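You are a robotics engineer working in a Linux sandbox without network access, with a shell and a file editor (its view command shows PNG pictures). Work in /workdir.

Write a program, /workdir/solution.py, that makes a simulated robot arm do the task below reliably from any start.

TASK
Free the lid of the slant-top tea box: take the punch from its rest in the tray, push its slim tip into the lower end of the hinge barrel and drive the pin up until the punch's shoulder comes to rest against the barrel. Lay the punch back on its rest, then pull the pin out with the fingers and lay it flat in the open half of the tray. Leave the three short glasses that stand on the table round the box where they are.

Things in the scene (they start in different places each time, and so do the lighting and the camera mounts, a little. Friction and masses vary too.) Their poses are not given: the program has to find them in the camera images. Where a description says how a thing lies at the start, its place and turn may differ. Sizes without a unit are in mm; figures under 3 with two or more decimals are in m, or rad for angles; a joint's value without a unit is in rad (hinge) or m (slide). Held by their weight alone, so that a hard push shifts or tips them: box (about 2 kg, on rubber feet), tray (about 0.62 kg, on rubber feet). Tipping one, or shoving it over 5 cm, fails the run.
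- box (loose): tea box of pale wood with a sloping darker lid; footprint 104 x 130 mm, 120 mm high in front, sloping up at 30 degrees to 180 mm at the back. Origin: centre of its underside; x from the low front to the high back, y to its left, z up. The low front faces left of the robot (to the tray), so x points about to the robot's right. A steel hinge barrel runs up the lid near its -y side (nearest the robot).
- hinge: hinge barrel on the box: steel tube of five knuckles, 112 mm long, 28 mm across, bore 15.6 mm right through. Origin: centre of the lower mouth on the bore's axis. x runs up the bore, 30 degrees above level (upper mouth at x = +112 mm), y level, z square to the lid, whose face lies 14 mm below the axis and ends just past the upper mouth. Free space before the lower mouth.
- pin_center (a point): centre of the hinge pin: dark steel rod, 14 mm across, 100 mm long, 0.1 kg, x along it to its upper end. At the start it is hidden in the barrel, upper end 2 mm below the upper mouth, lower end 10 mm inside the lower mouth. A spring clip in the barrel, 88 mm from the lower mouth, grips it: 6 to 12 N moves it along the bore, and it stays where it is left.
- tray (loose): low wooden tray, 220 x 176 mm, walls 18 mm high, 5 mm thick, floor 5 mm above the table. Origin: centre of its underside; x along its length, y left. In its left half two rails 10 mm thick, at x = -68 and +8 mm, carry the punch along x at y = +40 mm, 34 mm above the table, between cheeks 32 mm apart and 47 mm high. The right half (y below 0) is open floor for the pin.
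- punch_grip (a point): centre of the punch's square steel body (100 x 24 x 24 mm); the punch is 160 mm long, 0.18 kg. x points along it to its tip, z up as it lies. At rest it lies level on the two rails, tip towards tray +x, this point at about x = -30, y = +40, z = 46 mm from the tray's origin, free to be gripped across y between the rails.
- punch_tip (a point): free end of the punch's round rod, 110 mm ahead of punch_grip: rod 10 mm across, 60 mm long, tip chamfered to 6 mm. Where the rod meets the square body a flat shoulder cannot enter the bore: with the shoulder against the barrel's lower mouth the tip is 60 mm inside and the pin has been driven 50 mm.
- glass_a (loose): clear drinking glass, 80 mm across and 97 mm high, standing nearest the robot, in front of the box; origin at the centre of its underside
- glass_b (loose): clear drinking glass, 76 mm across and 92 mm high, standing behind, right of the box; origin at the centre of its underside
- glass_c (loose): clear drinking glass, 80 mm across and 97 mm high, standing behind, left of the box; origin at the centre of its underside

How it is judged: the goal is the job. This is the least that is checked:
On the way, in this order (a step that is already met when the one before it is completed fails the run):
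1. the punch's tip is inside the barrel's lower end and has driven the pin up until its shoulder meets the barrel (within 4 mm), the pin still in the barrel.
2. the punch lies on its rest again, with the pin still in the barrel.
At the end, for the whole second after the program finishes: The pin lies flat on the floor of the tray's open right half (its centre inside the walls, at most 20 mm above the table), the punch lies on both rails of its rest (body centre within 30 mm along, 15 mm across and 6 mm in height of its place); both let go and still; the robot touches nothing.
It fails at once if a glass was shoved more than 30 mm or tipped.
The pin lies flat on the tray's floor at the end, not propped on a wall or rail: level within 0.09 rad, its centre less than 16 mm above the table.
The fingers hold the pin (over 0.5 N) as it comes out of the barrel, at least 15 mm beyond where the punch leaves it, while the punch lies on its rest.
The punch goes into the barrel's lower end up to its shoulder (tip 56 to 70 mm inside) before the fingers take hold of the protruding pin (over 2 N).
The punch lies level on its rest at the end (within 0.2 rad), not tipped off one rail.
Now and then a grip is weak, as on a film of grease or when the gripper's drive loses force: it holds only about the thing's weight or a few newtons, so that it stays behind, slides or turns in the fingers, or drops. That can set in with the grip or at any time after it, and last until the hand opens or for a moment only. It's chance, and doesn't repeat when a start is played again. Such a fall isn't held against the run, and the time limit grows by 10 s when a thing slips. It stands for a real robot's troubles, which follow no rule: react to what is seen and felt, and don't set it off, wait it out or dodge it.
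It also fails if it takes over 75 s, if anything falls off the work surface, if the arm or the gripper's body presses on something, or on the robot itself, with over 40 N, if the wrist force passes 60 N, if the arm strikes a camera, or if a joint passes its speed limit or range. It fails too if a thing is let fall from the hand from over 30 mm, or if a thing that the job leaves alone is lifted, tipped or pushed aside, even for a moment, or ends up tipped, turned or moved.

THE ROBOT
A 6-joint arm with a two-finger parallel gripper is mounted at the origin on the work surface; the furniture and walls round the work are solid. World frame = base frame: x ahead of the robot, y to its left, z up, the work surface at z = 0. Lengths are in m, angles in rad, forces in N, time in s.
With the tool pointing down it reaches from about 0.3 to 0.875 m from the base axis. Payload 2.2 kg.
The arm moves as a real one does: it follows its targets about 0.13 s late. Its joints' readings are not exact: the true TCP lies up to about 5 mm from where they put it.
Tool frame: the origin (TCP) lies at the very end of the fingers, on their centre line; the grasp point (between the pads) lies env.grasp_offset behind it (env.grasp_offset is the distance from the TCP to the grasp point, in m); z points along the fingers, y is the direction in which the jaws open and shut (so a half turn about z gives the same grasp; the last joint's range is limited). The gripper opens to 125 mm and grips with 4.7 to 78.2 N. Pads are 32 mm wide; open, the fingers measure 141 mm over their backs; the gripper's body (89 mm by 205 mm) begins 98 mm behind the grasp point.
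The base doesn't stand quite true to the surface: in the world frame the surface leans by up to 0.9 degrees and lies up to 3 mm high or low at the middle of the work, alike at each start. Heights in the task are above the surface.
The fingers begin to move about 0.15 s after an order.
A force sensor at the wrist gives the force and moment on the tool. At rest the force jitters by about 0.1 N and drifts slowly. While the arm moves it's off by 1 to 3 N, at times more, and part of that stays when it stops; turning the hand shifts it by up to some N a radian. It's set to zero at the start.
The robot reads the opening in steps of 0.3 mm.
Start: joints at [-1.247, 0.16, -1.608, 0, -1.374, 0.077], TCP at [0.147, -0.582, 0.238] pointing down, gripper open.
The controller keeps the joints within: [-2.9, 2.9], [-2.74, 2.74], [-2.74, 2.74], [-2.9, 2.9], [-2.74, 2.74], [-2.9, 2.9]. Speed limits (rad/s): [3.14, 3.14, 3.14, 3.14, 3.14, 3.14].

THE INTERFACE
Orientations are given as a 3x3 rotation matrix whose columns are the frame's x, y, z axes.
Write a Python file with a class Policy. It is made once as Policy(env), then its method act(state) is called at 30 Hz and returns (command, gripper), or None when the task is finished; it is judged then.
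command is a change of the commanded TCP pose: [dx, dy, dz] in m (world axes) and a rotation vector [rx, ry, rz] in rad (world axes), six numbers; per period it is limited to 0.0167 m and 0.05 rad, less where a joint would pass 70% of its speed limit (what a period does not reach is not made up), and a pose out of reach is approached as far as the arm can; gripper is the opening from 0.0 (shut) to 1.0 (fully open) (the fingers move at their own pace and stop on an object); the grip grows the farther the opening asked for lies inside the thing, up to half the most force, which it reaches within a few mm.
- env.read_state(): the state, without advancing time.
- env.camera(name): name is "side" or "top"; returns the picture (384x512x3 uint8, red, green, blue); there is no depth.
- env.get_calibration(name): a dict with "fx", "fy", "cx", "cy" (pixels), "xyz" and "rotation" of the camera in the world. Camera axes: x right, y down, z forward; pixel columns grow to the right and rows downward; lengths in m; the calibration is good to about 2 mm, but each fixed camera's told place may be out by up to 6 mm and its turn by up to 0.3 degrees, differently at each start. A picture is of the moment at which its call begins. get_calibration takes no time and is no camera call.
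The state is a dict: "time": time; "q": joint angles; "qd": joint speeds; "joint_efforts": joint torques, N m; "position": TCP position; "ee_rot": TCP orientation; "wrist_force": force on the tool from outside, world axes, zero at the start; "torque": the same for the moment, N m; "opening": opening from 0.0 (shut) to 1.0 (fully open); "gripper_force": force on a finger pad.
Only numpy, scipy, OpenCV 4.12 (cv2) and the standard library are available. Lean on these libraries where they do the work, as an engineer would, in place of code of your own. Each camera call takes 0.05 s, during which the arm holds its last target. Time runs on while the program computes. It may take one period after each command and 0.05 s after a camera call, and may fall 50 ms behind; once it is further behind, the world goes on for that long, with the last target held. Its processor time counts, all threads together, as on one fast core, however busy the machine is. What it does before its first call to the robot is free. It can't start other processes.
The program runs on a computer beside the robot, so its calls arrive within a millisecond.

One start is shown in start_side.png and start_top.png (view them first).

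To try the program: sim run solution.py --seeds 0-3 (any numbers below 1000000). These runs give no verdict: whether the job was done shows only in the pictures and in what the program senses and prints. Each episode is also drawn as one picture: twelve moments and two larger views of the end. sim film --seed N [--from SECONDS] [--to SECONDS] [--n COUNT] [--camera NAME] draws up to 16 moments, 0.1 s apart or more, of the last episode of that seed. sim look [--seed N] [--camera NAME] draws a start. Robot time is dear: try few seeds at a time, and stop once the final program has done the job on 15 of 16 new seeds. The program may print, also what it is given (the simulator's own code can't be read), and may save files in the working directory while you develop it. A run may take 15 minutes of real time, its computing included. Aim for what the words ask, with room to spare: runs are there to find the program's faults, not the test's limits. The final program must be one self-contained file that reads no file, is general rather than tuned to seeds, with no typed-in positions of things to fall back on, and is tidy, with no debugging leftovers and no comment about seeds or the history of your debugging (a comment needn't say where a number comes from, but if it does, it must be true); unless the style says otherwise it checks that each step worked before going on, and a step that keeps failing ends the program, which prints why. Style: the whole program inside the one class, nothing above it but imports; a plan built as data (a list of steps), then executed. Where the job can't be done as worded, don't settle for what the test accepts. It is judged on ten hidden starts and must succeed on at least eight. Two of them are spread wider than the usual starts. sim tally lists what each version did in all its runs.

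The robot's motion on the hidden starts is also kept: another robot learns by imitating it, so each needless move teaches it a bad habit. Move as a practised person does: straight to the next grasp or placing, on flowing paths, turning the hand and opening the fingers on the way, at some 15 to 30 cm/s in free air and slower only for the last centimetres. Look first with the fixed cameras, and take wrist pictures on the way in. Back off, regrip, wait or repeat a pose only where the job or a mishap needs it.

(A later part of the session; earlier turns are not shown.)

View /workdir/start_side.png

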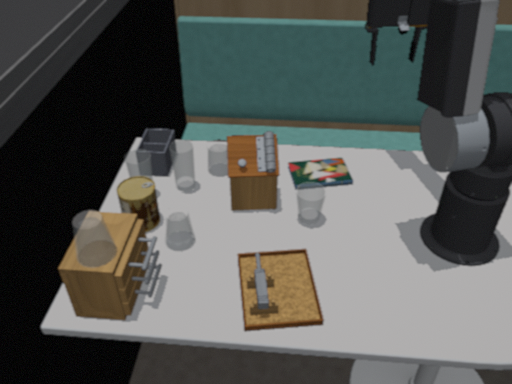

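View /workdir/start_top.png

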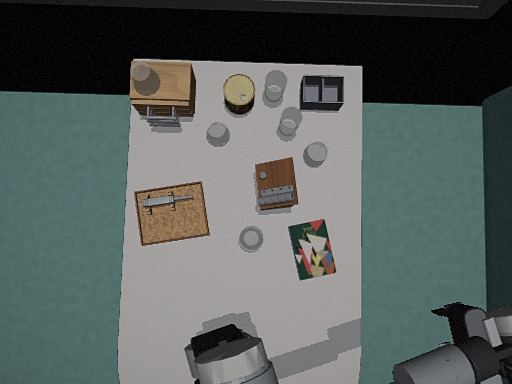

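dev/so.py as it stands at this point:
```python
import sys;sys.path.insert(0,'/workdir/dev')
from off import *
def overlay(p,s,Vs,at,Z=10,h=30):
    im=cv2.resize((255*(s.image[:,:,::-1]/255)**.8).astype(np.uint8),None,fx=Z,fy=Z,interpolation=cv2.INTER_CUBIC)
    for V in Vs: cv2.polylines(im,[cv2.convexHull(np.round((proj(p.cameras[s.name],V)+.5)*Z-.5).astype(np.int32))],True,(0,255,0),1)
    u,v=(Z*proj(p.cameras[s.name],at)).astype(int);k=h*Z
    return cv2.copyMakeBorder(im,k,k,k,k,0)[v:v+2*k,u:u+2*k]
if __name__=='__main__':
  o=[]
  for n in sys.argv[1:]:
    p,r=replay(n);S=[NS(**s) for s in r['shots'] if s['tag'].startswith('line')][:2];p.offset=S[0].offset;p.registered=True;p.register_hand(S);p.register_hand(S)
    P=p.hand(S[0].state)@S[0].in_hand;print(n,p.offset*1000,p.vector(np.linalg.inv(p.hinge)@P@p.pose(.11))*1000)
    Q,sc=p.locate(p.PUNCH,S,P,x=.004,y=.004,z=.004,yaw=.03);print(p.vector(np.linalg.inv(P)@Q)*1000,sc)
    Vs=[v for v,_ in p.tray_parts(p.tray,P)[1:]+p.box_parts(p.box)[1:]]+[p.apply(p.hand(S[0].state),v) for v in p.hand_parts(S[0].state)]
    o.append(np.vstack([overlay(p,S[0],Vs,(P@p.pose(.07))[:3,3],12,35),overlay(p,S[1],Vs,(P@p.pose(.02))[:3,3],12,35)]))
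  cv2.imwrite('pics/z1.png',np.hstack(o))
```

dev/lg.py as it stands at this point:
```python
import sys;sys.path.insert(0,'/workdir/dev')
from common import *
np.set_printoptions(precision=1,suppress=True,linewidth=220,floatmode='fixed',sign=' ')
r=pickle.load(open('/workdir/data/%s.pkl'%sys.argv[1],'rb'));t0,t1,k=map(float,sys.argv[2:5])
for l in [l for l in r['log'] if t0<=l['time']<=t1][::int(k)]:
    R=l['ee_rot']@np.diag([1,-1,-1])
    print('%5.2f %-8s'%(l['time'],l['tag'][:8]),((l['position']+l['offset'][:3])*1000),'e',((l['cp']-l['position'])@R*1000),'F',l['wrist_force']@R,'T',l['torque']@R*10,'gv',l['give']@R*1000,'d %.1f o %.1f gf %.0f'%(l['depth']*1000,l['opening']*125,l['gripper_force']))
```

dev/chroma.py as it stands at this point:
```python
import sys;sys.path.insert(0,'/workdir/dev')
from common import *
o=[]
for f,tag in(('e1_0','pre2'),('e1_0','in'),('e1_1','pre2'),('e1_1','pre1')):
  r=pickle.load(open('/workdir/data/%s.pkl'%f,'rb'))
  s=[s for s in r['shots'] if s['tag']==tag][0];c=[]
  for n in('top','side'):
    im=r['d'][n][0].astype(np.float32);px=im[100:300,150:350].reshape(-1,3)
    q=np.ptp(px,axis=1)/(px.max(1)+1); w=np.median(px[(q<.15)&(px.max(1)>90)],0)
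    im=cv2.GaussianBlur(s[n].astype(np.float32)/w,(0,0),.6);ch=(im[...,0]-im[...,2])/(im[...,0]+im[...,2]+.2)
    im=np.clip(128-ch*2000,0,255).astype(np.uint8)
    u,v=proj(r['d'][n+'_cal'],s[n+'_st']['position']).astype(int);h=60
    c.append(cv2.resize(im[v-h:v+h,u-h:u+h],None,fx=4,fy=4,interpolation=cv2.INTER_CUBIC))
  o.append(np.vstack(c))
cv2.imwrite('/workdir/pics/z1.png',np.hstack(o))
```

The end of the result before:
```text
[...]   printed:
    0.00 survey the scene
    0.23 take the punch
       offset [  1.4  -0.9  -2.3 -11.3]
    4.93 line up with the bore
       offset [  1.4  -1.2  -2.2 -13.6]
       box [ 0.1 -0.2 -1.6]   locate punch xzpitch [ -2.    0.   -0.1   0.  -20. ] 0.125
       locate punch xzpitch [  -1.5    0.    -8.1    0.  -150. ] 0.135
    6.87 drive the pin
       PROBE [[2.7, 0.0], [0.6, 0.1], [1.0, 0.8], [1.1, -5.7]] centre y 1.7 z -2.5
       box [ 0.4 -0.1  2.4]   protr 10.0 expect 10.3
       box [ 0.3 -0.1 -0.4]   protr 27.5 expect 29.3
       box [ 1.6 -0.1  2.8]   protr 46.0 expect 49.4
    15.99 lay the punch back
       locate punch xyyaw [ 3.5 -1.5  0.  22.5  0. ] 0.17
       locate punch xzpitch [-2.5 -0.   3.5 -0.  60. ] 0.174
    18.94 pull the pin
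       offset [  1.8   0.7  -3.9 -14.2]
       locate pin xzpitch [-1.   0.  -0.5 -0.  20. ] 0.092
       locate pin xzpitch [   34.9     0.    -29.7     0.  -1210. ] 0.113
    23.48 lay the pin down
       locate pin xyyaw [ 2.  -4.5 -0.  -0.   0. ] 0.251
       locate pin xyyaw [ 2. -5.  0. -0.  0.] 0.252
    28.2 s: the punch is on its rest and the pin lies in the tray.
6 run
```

```bash
cd /workdir; OMP_NUM_THREADS=1 python3 - <<'E'
import sys;sys.path.insert(0,'/workdir/dev')
from so import *
o=[]
for n in('c4','c5','c8','c9'):
    p,r=replay(n);S=[mk(s) for s in r['shots'] if s['held']=='pin'][:2];p.offset=S[0].offset
    o.append(np.vstack([overlay(p,s,[p.apply(p.hand(s.state)@s.in_hand,p.rod([-.05,.05],.007))],s.state['position'],8,40) for s in S]))
cv2.imwrite('pics/z1.png',np.hstack(o))
E
python3 dev/lg.py c7 23.8 24.9 2|cut -c1-170; python3 dev/lg.py c7 26.5 27.7 3; python3 dev/lg.py c5 16.8 18.2 3;python3 dev/lg.py c9 26 27.2 2; python3 dev/lg.py c4 14.9 15.6 2
```

View /workdir/pics/z1.png

```text
23.82 pull_pin [ 528.1 -137.6  202.4] e [ 0.1 -0.2  0.2] F [-0.1 -0.1  0.1] T [ 0.0  7.8  0.0] gv [ 0.0  0.0  0.0] d 239.1 o 36.8 gf 0
23.89 pull_pin [ 528.3 -137.6  202.4] e [ 0.1 -0.3  0.2] F [ 0.1  0.2 -0.1] T [ 0.1  7.9  0.2] gv [ 0.0  0.0  0.0] d 239.0 o 25.0 gf 0
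23.96 pull_pin [ 528.4 -137.7  202.4] e [ 0.1 -0.4  0.3] F [-0.1  0.4 -0.7] T [ 0.5  7.9  0.0] gv [ 0.0  0.0  0.0] d 220.5 o 13.4 gf 39
24.02 pull_pin [ 528.4 -137.6  202.4] e [ 0.5 -0.4  0.2] F [ 0.3  0.0 -0.4] T [ 0.8  7.8  0.1] gv [ 0.0  0.0  0.0] d 220.5 o 13.4 gf 39
24.09 pull_pin [ 528.4 -137.6  202.4] e [ 2.6 -0.4  0.2] F [ 0.1  0.2 -0.5] T [ 0.7  7.8  0.1] gv [ 0.0  0.0  0.0] d 220.5 o 13.4 gf 39
24.16 pull_pin [ 528.4 -137.8  202.3] e [ 6.5 -0.5  0.4] F [-1.1  0.4  1.0] T [ 1.1 10.9 -0.3] gv [ 0.0  0.0  0.0] d 220.6 o 13.4 gf 29
24.23 pull_pin [ 528.3 -138.6  202.3] e [10.4 -0.5  0.8] F [-2.8  1.2  1.1] T [ 2.4 14.6 -0.7] gv [ 0.0  0.0  0.1] d 221.3 o 13.4 gf 25
24.29 pull_pin [ 527.7 -141.5  203.7] e [11.9 -0.4  1.2] F [-2.6  1.7  0.5] T [ 3.7 14.6 -0.8] gv [ 0.0  0.1  0.2] d 224.5 o 13.4 gf 25
24.36 pull_pin [ 527.1 -145.5  206.1] e [11.8 -0.4  1.1] F [-1.7  1.4  0.2] T [ 2.6 14.2 -0.4] gv [ 0.0  0.1  0.2] d 229.3 o 13.4 gf 25
24.43 pull_pin [ 526.3 -149.9  209.0] e [11.2 -0.3  0.8] F [-1.9  1.1 -0.5] T [ 2.9 13.8 -0.4] gv [ 0.0  0.1  0.2] d 234.5 o 13.4 gf 25
24.49 pull_pin [ 525.5 -154.1  211.7] e [10.7 -0.2  0.6] F [-2.3  0.6 -0.2] T [ 2.8 13.8 -0.5] gv [ 0.0  0.1  0.2] d 239.6 o 13.4 gf 25
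24.56 pull_pin [ 524.6 -158.3  214.2] e [10.5 -0.0  0.5] F [-2.0  0.6 -0.1] T [ 2.9 13.7 -0.1] gv [ 0.0  0.1  0.2] d 244.6 o 13.1 gf 25
24.62 pull_pin [ 523.7 -162.4  216.5] e [ 10.3   0.2   0.5] F [-1.9  0.2 -0.0] T [ 2.5 13.4 -0.2] gv [ 0.0  0.1  0.2] d 249.4 o 12.8 gf 25
24.69 pull_pin [ 522.9 -166.5  218.9] e [ 10.2   0.4   0.5] F [-1.4  0.4 -0.3] T [ 2.1 13.2 -0.0] gv [ 0.0  0.1  0.2] d 254.1 o 12.5 gf 25
24.76 pull_pin [ 521.7 -171.6  221.9] e [ 8.2  0.8  0.5] F [ 4.8 -0.4  1.6] T [ 0.3  2.7  0.2] gv [ 0.0  0.1  0.2] d 260.1 o 7.5 gf 0
24.82 pull_pin [ 520.7 -175.5  224.0] e [ 5.6  1.2  0.6] F [ 0.1 -0.8  0.4] T [-0.5  7.8  0.1] gv [ 0.0  0.1  0.2] d 264.7 o 1.9 gf 0
24.89 pull_pin [ 519.9 -178.5  225.6] e [ 2.1  1.5  1.2] F [ 0.4 -0.7 -0.5] T [-0.6  7.7  0.1] gv [ 0.0  0.0  0.0] d 268.1 o 0.6 gf 0
26.52 pull_pin [ 528.7 -126.6  217.9] e [  1.9   1.0 -10.8] F [-1.0  0.5 -1.0] T [-0.3  8.9  0.3] gv [ 0.0  0.0  0.0] d 218.7 o 38.1 gf 0
26.62 pull_pin [ 528.5 -131.1  212.2] e [ 0.9  0.4 -8.1] F [ 0.7  0.2  0.3] T [-0.0  7.8  0.2] gv [ 0.0  0.0  0.0] d 219.7 o 38.1 gf 0
26.73 pull_pin [ 528.4 -134.3  207.8] e [ 0.3  0.0 -5.7] F [ 0.2  0.0 -0.3] T [ 0.0  7.9 -0.0] gv [ 0.0  0.0  0.0] d 220.3 o 38.1 gf 0
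26.82 pull_pin [ 528.2 -136.7  204.5] e [-0.1 -0.1 -2.0] F [-0.5 -0.3 -0.3] T [-0.1  7.9  0.1] gv [ 0.0  0.0  0.0] d 220.8 o 38.1 gf 0
26.93 pull_pin [ 527.9 -137.8  202.7] e [-0.3  0.1  0.1] F [ 0.1  0.1 -0.5] T [-0.1  7.8  0.2] gv [ 0.0  0.0  0.0] d 220.9 o 38.1 gf 0
27.02 pull_pin [ 528.2 -137.9  202.6] e [-0.2 -0.3  0.3] F [ 0.3  0.1 -0.1] T [-0.2  7.8  0.2] gv [ 0.0  0.0  0.0] d 220.9 o 36.8 gf 0
27.12 pull_pin [ 528.3 -138.0  202.6] e [-0.3 -0.3  0.2] F [ 0.5  0.0 -0.0] T [-0.0  8.0  0.1] gv [ 0.0  0.0  0.0] d 220.9 o 16.8 gf 0
27.23 pull_pin [ 528.2 -137.9  202.5] e [ 0.2 -0.3  0.3] F [ 0.1  0.1  0.0] T [ 0.0  7.9  0.1] gv [ 0.0  0.0  0.0] d 219.0 o 13.4 gf 39
27.32 pull_pin [ 528.2 -138.0  202.5] e [ 4.0 -0.3  0.3] F [ 0.1  0.2  0.4] T [ 0.3  7.8  0.1] gv [ 0.0  0.0  0.0] d 219.0 o 13.4 gf 39
27.43 pull_pin [ 528.0 -139.0  202.6] e [ 9.9 -0.4  0.7] F [-1.3  0.5 -0.4] T [ 2.2  9.5 -0.2] gv [ 0.0  0.0  0.0] d 219.9 o 14.0 gf 3
27.52 pull_pin [ 527.3 -144.0  205.2] e [11.2 -0.4  0.9] F [-0.9  0.5  0.1] T [ 1.3  8.6 -0.1] gv [ 0.0  0.0  0.0] d 225.6 o 14.0 gf 2
27.62 pull_pin [ 526.2 -150.0  209.1] e [ 9.0 -0.3  0.6] F [ 0.2  0.6 -0.3] T [ 0.9  8.5 -0.0] gv [ 0.0  0.0  0.0] d 232.9 o 14.0 gf 2
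16.80 drive_pi [ 566.2   51.9   80.8] e [ 4.3 -0.1  0.4] F [-0.8 -0.6 -1.3] T [-0.0 10.2  0.1] gv [ 0.0  0.0  0.0] d 6.6 o 24.0 gf 28
16.90 drive_pi [ 565.8   49.0   82.6] e [ 4.3 -0.1  0.3] F [-1.1  0.3 -1.9] T [  0.4  10.7   0.5] gv [ 0.0  0.0  0.0] d 10.1 o 24.0 gf 28
17.00 drive_pi [ 565.4   46.1   84.3] e [ 4.4 -0.1  0.3] F [-1.2  0.8 -1.3] T [  0.7  10.4   0.4] gv [ 0.0  0.0  0.0] d 13.5 o 24.0 gf 28
17.10 drive_pi [ 565.1   43.2   86.0] e [ 4.6 -0.1  0.2] F [-1.0  0.5 -1.5] T [  0.5  11.7   0.4] gv [ 0.0  0.0  0.0] d 16.8 o 24.0 gf 28
17.20 drive_pi [ 564.7   41.6   87.3] e [ 6.0 -0.0 -0.0] F [-4.6  0.4 -2.0] T [  0.8  18.7   0.6] gv [ 0.0  0.0  0.0] d 18.9 o 23.7 gf 39
17.30 drive_pi [ 564.5   38.1   89.2] e [ 5.5 -0.3 -0.0] F [-3.3  0.6 -0.9] T [  0.5  17.3   0.3] gv [ 0.0  0.0  0.0] d 22.9 o 23.7 gf 39
17.45 drive_pi [ 564.1   33.9   91.6] e [ 4.1 -0.3  0.0] F [-4.2  0.3 -1.5] T [  0.7  17.7   0.2] gv [ 0.0  0.0  0.0] d 27.8 o 23.7 gf 39
17.55 drive_pi [ 563.4   31.3   92.9] e [ 4.7 -0.1  0.2] F [-3.7  0.3 -1.3] T [  0.9  18.0   0.6] gv [ 0.0  0.0  0.0] d 30.7 o 23.7 gf 39
17.65 drive_pi [ 562.9   28.1   94.7] e [ 4.6  0.1  0.3] F [-4.2 -0.1 -2.6] T [  1.3  18.3   0.6] gv [ 0.0  0.0  0.0] d 34.3 o 23.7 gf 39
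17.75 drive_pi [ 562.5   25.0   96.5] e [ 4.4  0.1  0.2] F [-5.0  1.2 -3.2] T [  1.7  18.8   0.6] gv [ 0.0  0.0 -0.0] d 38.0 o 23.7 gf 39
17.85 drive_pi [ 562.1   22.0   98.3] e [-0.1  0.0  0.0] F [-3.9  0.6 -3.2] T [  1.9  19.1   0.7] gv [ 0.0  0.0  0.0] d 31.5 o 23.7 gf 39
18.00 drive_pi [ 562.0   18.9  100.3] e [-6.1 -0.1 -0.2] F [-3.0  1.5 -2.9] T [  2.7  16.2   0.8] gv [ 0.0  0.0  0.0] d 35.2 o 23.7 gf 39
18.10 drive_pi [ 561.3   19.0   99.2] e [-11.1   0.6   0.8] F [ 0.0  1.7 -2.8] T [ 3.5  9.4  1.5] gv [ 0.0  0.0  0.0] d 34.6 o 23.7 gf 39
18.20 drive_pi [ 561.7   23.4   96.5] e [-12.0   0.8   1.0] F [ 0.2  1.2 -2.4] T [  3.2  10.3   1.3] gv [ 0.0  0.0  0.0] d 29.5 o 23.7 gf 39
26.01 lay_pin_ [ 477.6  140.4   54.4] e [  1.0  -3.0 -23.6] F [-1.1 -0.5 -0.7] T [-0.6  0.5 -0.2] gv [ 0.0  0.0  0.0] d -164.3 o 13.4 gf 39
26.07 lay_pin_ [ 477.9  141.3   45.3] e [  1.9  -3.2 -21.3] F [ 0.7 -0.2 -1.0] T [-0.3 -0.1  0.1] gv [ 0.0  0.0  0.0] d -169.6 o 13.4 gf 39
26.14 lay_pin_ [ 477.7  141.3   36.1] e [  1.9  -2.9 -17.7] F [ 0.8  0.9 -1.5] T [ 0.2  0.0 -0.0] gv [ 0.0  0.0  0.0] d -174.3 o 13.4 gf 39
26.21 lay_pin_ [ 476.4  141.1   27.7] e [  1.4  -1.6 -13.9] F [ 0.4 -0.1 -1.5] T [-0.5 -0.3 -0.0] gv [ 0.0  0.0  0.0] d -178.4 o 13.4 gf 39
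26.27 lay_pin_ [ 475.7  140.9   21.0] e [  1.1  -1.0 -10.9] F [ 0.7 -0.4 -1.6] T [-0.5 -0.4  0.0] gv [ 0.0  0.0  0.0] d -181.7 o 13.4 gf 39
26.34 lay_pin_ [ 475.7  140.9   15.9] e [ 1.1 -0.9 -8.4] F [ 0.5  0.2 -0.9] T [-0.2 -0.1 -0.1] gv [ 0.0  0.0  0.0] d -184.3 o 13.4 gf 39
26.41 lay_pin_ [ 475.7  140.9   11.8] e [ 1.1 -0.9 -6.4] F [ 0.2 -0.1 -2.0] T [-0.2 -0.3  0.0] gv [ 0.0  0.0  0.0] d -186.3 o 13.4 gf 39
26.48 lay_pin_ [ 475.6  140.9    8.7] e [ 1.1 -0.8 -4.1] F [ 0.1  0.3 -0.8] T [-0.1  0.1  0.1] gv [ 0.0  0.0  0.0] d -187.9 o 13.4 gf 39
26.54 lay_pin_ [ 475.5  140.6    6.6] e [-0.0  0.0  0.7] F [-0.3 -2.8 11.0] T [-4.8  1.9  0.3] gv [ 0.0  0.0  0.0] d -188.7 o 13.4 gf 46
26.61 lay_pin_ [ 475.6  140.7    6.6] e [ 0.0 -0.1  0.7] F [ 0.0 -4.3 13.0] T [-9.8 -0.5 -0.0] gv [ 0.0  0.0  0.0] d -188.7 o 13.4 gf 48
26.68 lay_pin_ [ 475.6  140.7    6.6] e [ 0.0 -0.1  0.7] F [ 0.0 -3.8 13.6] T [-8.3 -0.7 -0.1] gv [ 0.0  0.0  0.0] d -188.7 o 13.4 gf 48
26.74 lay_pin_ [ 473.0  141.1    6.6] e [ 0.0  2.5  0.7] F [ -2.1 -13.6  21.7] T [-28.6   6.5   0.3] gv [ 0.0  0.0  0.0] d -189.4 o 19.0 gf 12
26.81 lay_pin_ [ 470.1  141.3    6.7] e [-0.2  5.5  0.6] F [ -2.3 -16.7  25.0] T [-36.9   7.4   0.7] gv [ 0.0  0.0  0.0] d -190.0 o 27.1 gf 13
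26.88 lay_pin_ [ 471.3  140.7    6.8] e [-0.6  4.1  1.0] F [ -1.1 -10.4  19.9] T [-24.9   2.5   0.8] gv [ 0.0  0.0  0.0] d -189.3 o 29.3 gf 10
26.94 lay_pin_ [ 471.1  140.7    6.7] e [-0.6  4.3  3.1] F [ -0.6 -12.0  20.6] T [-26.9   2.0   0.8] gv [ 0.0  0.0  0.0] d -189.3 o 29.6 gf 10
27.01 lay_pin_ [ 471.2  140.7    6.8] e [-0.6  4.3  7.7] F [ -1.0 -11.1  16.7] T [-26.7   3.1   0.4] gv [ 0.0  0.0  0.0] d -189.3 o 29.9 gf 8
27.07 lay_pin_ [ 473.9  140.2    7.1] e [-0.8  1.6 14.7] F [ 0.8  2.7 -2.5] T [ 1.9  0.5  0.1] gv [ 0.0  0.0  0.0] d -188.3 o 29.9 gf 0
27.14 lay_pin_ [ 475.9  139.7   10.7] e [-1.0 -0.4 21.1] F [ 0.9  0.9 -2.0] T [ 0.9 -0.1  0.0] gv [ 0.0  0.0  0.0] d -185.8 o 29.9 gf 0
14.90 drive_pi [581.9  -2.5 102.4] e [ 4.0  0.5 -0.4] F [-5.4  1.1 -2.6] T [  2.6  20.3   1.0] gv [ 3.0  0.6 -0.6] d 46.5 o 23.7 gf 39
14.97 drive_pi [581.4  -4.2 103.3] e [ 4.4  0.6 -0.4] F [-5.0  0.4 -1.9] T [  2.1  19.5   0.8] gv [ 3.0  0.7 -0.7] d 48.5 o 23.7 gf 39
15.03 drive_pi [580.9  -6.3 104.3] e [ 4.4  0.6 -0.3] F [-4.7  0.4 -1.5] T [  1.2  18.6   0.3] gv [ 3.0  0.7 -0.7] d 50.8 o 23.7 gf 39
15.10 drive_pi [580.3  -8.2 105.4] e [ 4.4  0.7 -0.2] F [-4.7  0.0 -1.5] T [  0.8  18.6   0.2] gv [ 3.0  0.7 -0.7] d 53.2 o 23.7 gf 39
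15.17 drive_pi [579.7 -10.4 106.6] e [ 4.2  0.7 -0.1] F [-4.5  0.1 -1.6] T [  0.3  18.3   0.2] gv [ 3.0  0.7 -0.7] d 55.6 o 23.7 gf 39
15.23 drive_pi [579.2 -12.4 107.8] e [ 3.1  0.7 -0.1] F [-4.1  0.3 -1.1] T [  0.2  18.1   0.1] gv [ 3.0  0.7 -0.7] d 58.1 o 23.7 gf 39
15.30 drive_pi [578.9 -14.2 108.8] e [ 1.3  0.6 -0.1] F [-4.3 -0.3 -0.6] T [-0.9 19.9  0.0] gv [ 3.0  0.7 -0.7] d 60.1 o 23.7 gf 39
15.37 drive_pi [579.0 -14.6 109.0] e [ 0.9  0.3 -0.0] F [-5.8 -0.4 -1.1] T [-1.7 23.1 -0.1] gv [ 3.0  0.7 -0.7] d 60.6 o 23.7 gf 39
15.43 drive_pi [579.0 -15.0 109.1] e [ 0.5  0.3  0.0] F [-6.0 -1.0 -0.9] T [-1.9 23.1 -0.2] gv [ 3.0  0.7 -0.7] d 61.0 o 23.7 gf 39
15.55 lay_punc [579.1 -14.4 108.3] e [ 1.1  0.3  0.4] F [-6.2 -1.0 -1.1] T [-1.9 23.5 -0.2] gv [ 0.0  0.0  0.0] d 60.0 o 23.7 gf 39
```

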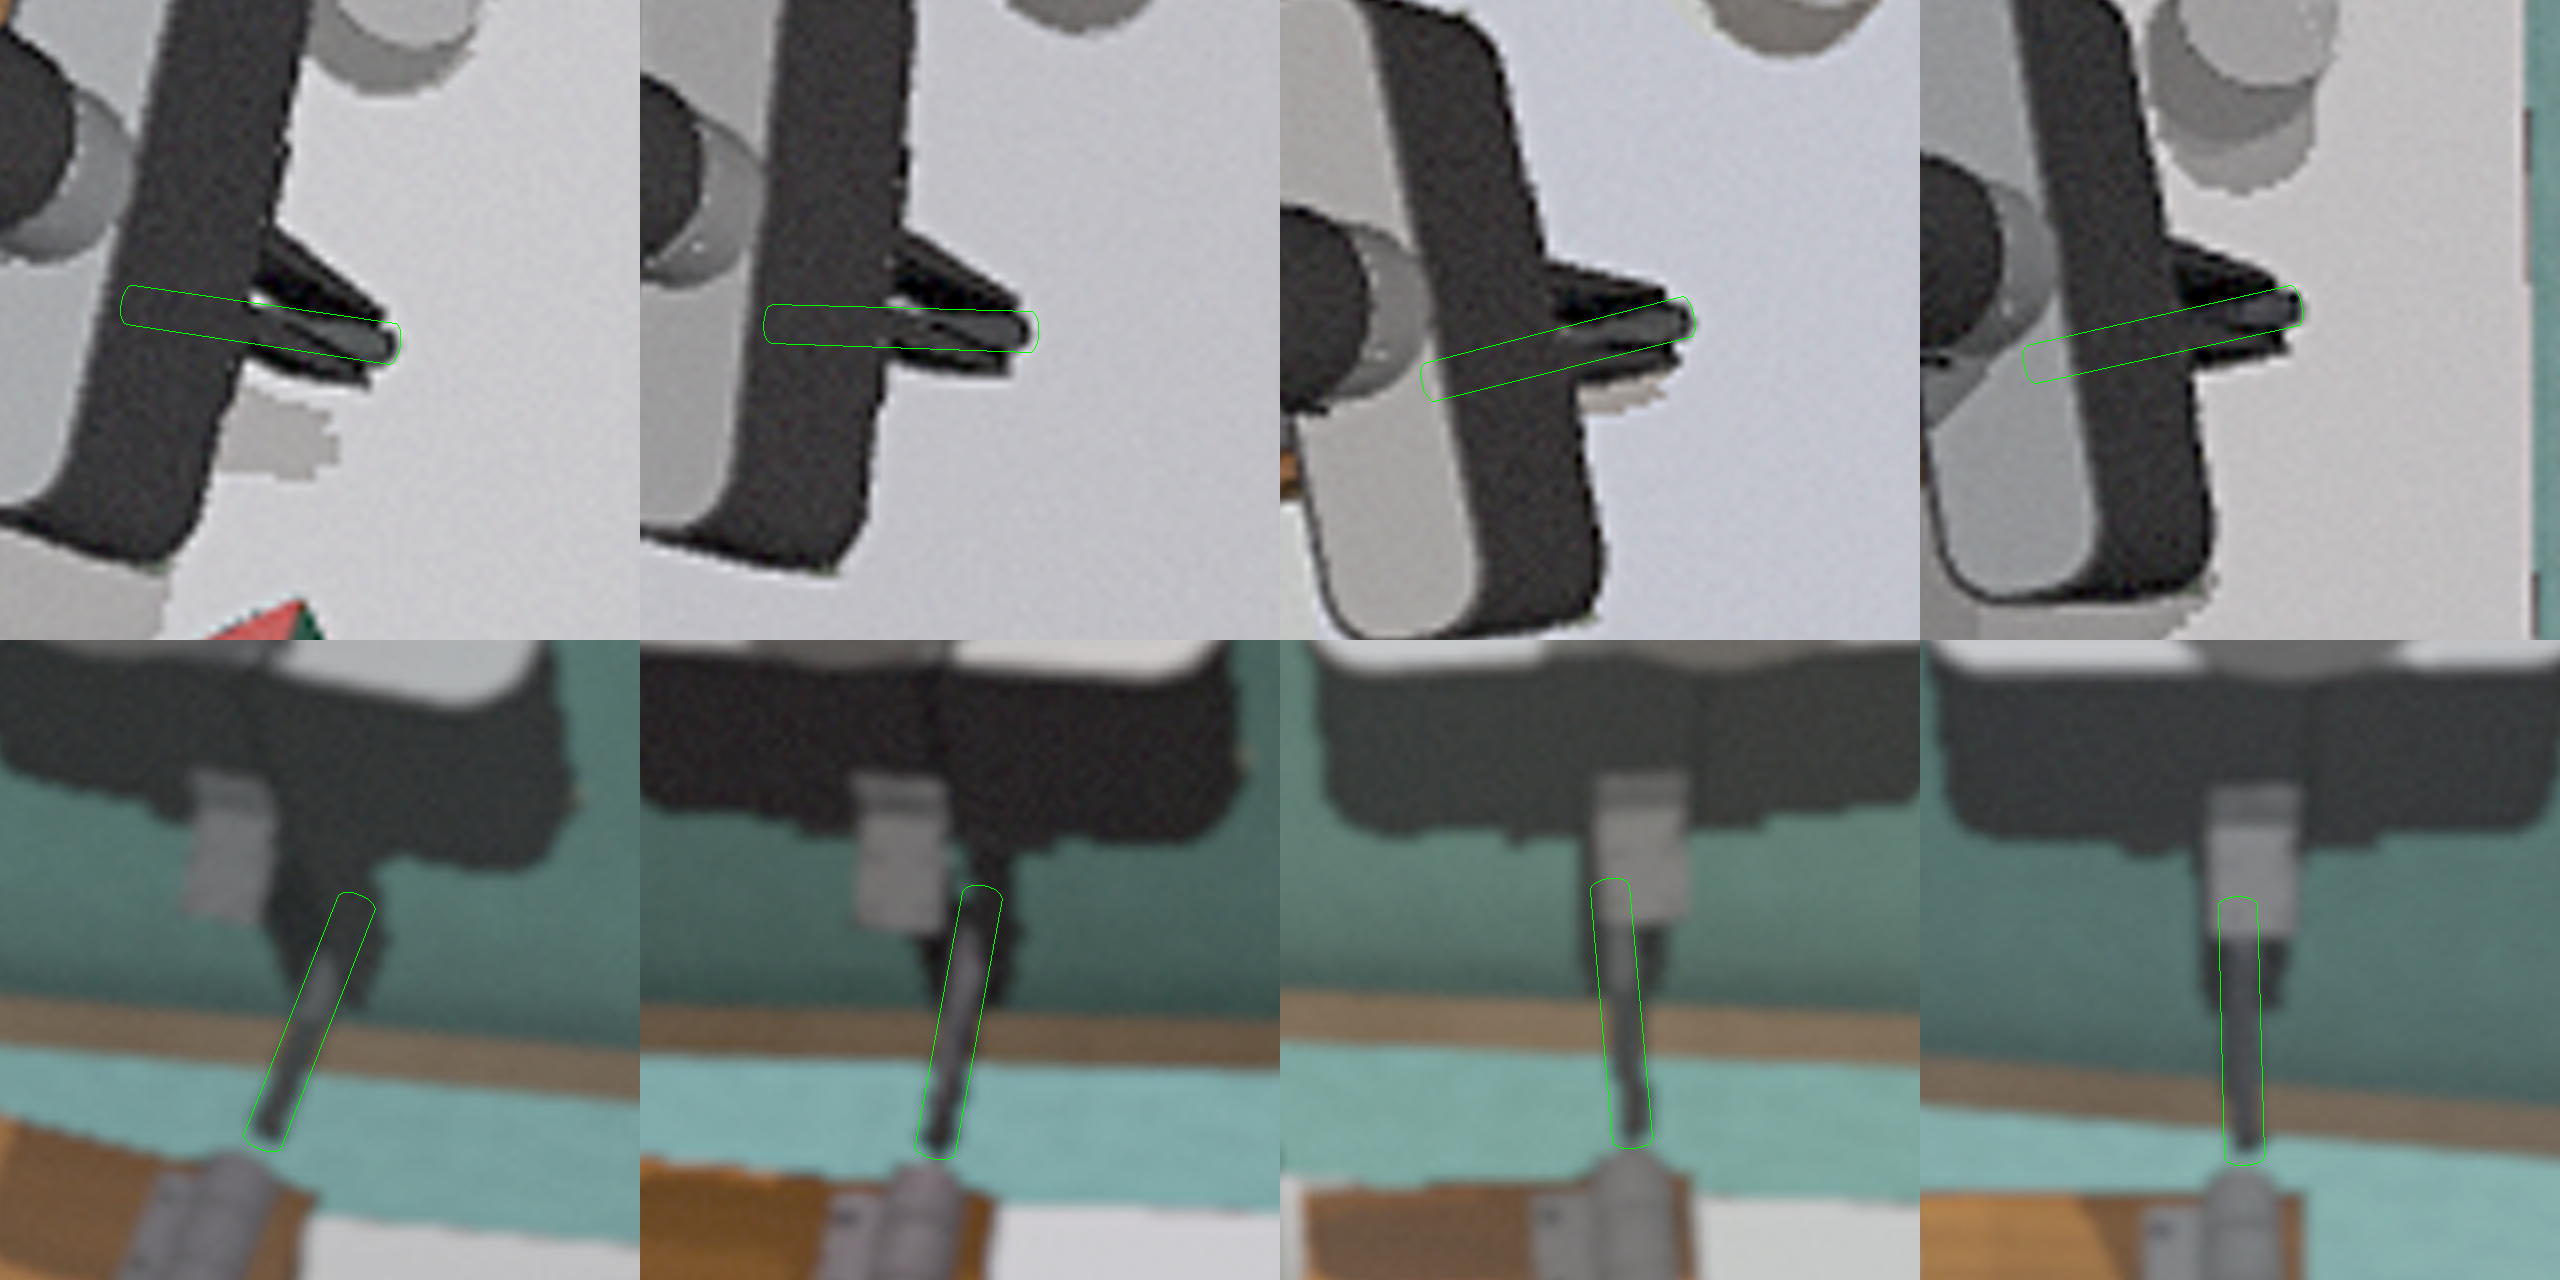

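```bash
cd /workdir; OMP_NUM_THREADS=1 python3 - <<'E'
import sys;sys.path.insert(0,'/workdir/dev')
from so import *
import itertools
for n in 'a0 a1 a2 a3 b4 b5 b6 b7 c4 c5 c6 c7 c8 c9'.split():
    L=pickle.load(open('data/%s.pkl'%n,'rb'))['log'];o=[]
    for h,g in itertools.groupby(L,lambda l:l['held']):
        g=list(g)
        if h: f=np.array([l['gripper_force'] for l in g]);o.append('%s min %.0f n<36 %d/%d'%(h,f[1:].min(),(f[1:]<36).sum(),len(f))+(' @%.1f'%g[1+np.argmax(f[1:]<36)]['time'] if (f[1:]<36).any() else ''))
    print(n,o)
o=[]
for n in('c9','c5','c4','c8'):
    p,r=replay(n);S=[mk(s) for s in r['shots'] if s['tag'].startswith('take')][:2];F=[]
    imp=p.improve
    def spy(px,e,*a): F.append(e);return imp(px,e,*a)
    p.improve=spy;p.register_hand(S);print(n,p.offset*1000,[len(e) for e in F[-1]]);c=[]
    for s,e in zip(S,F[-1]):
        at=s.state['position']+[0,0,.08];im=overlay(p,s,[p.apply(p.hand(s.state),v) for v in p.hand_parts(s.state)],at,6,50);u=(6*proj(p.cameras[s.name],at)).astype(int)-300
        for q in e['at']: cv2.circle(im,tuple(((q+.5)*6-u).astype(int)),2,(0,0,255),-1)
        c.append(im)
    o.append(np.vstack(c))
cv2.imwrite('pics/z1.png',np.hstack(o))
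E
```

View /workdir/pics/z1.png

```text
a0 ['punch min 39 n<36 0/207', 'pin min 39 n<36 0/127']
a1 ['punch min 39 n<36 0/205', 'pin min 39 n<36 0/122']
a2 ['punch min 39 n<36 0/206', 'pin min 39 n<36 0/125']
a3 ['punch min 39 n<36 0/216', 'pin min 39 n<36 0/127']
b4 ['punch min 39 n<36 0/325', 'punch min 36 n<36 84/331 @17.5', 'punch min 39 n<36 0/319', 'punch min 39 n<36 0/276']
b5 ['punch min 39 n<36 0/356', 'pin min 39 n<36 0/141']
b6 ['punch min 39 n<36 0/336', 'pin min 39 n<36 0/146']
b7 ['punch min 0 n<36 5/17 @6.1']
c4 ['punch min 39 n<36 0/383', 'pin min 39 n<36 0/123']
c5 ['punch min 28 n<36 285/484 @7.6', 'punch min 39 n<36 0/478', 'pin min 39 n<36 0/123']
c6 ['punch min 39 n<36 0/441', 'pin min 39 n<36 0/128']
c7 ['punch min 39 n<36 0/428', 'pin min 25 n<36 18/24 @24.2', 'pin min 2 n<36 10/16 @27.4', 'pin min 39 n<36 0/125']
c8 ['punch min 39 n<36 0/378', 'pin min 39 n<36 0/148']
c9 ['punch min 39 n<36 0/403', 'pin min 39 n<36 0/124']
c9 [  1.4  -0.9  -2.3 -11.3] [32, 25]
c5 [ -2.4  -3.8  -4.4 -13.6] [26, 157]
c4 [ -4.6  -5.3  -5.5 -11.3] [37, 109]
c8 [ -2.5 -10.2  -5.7 -17.9] [32, 77]
```

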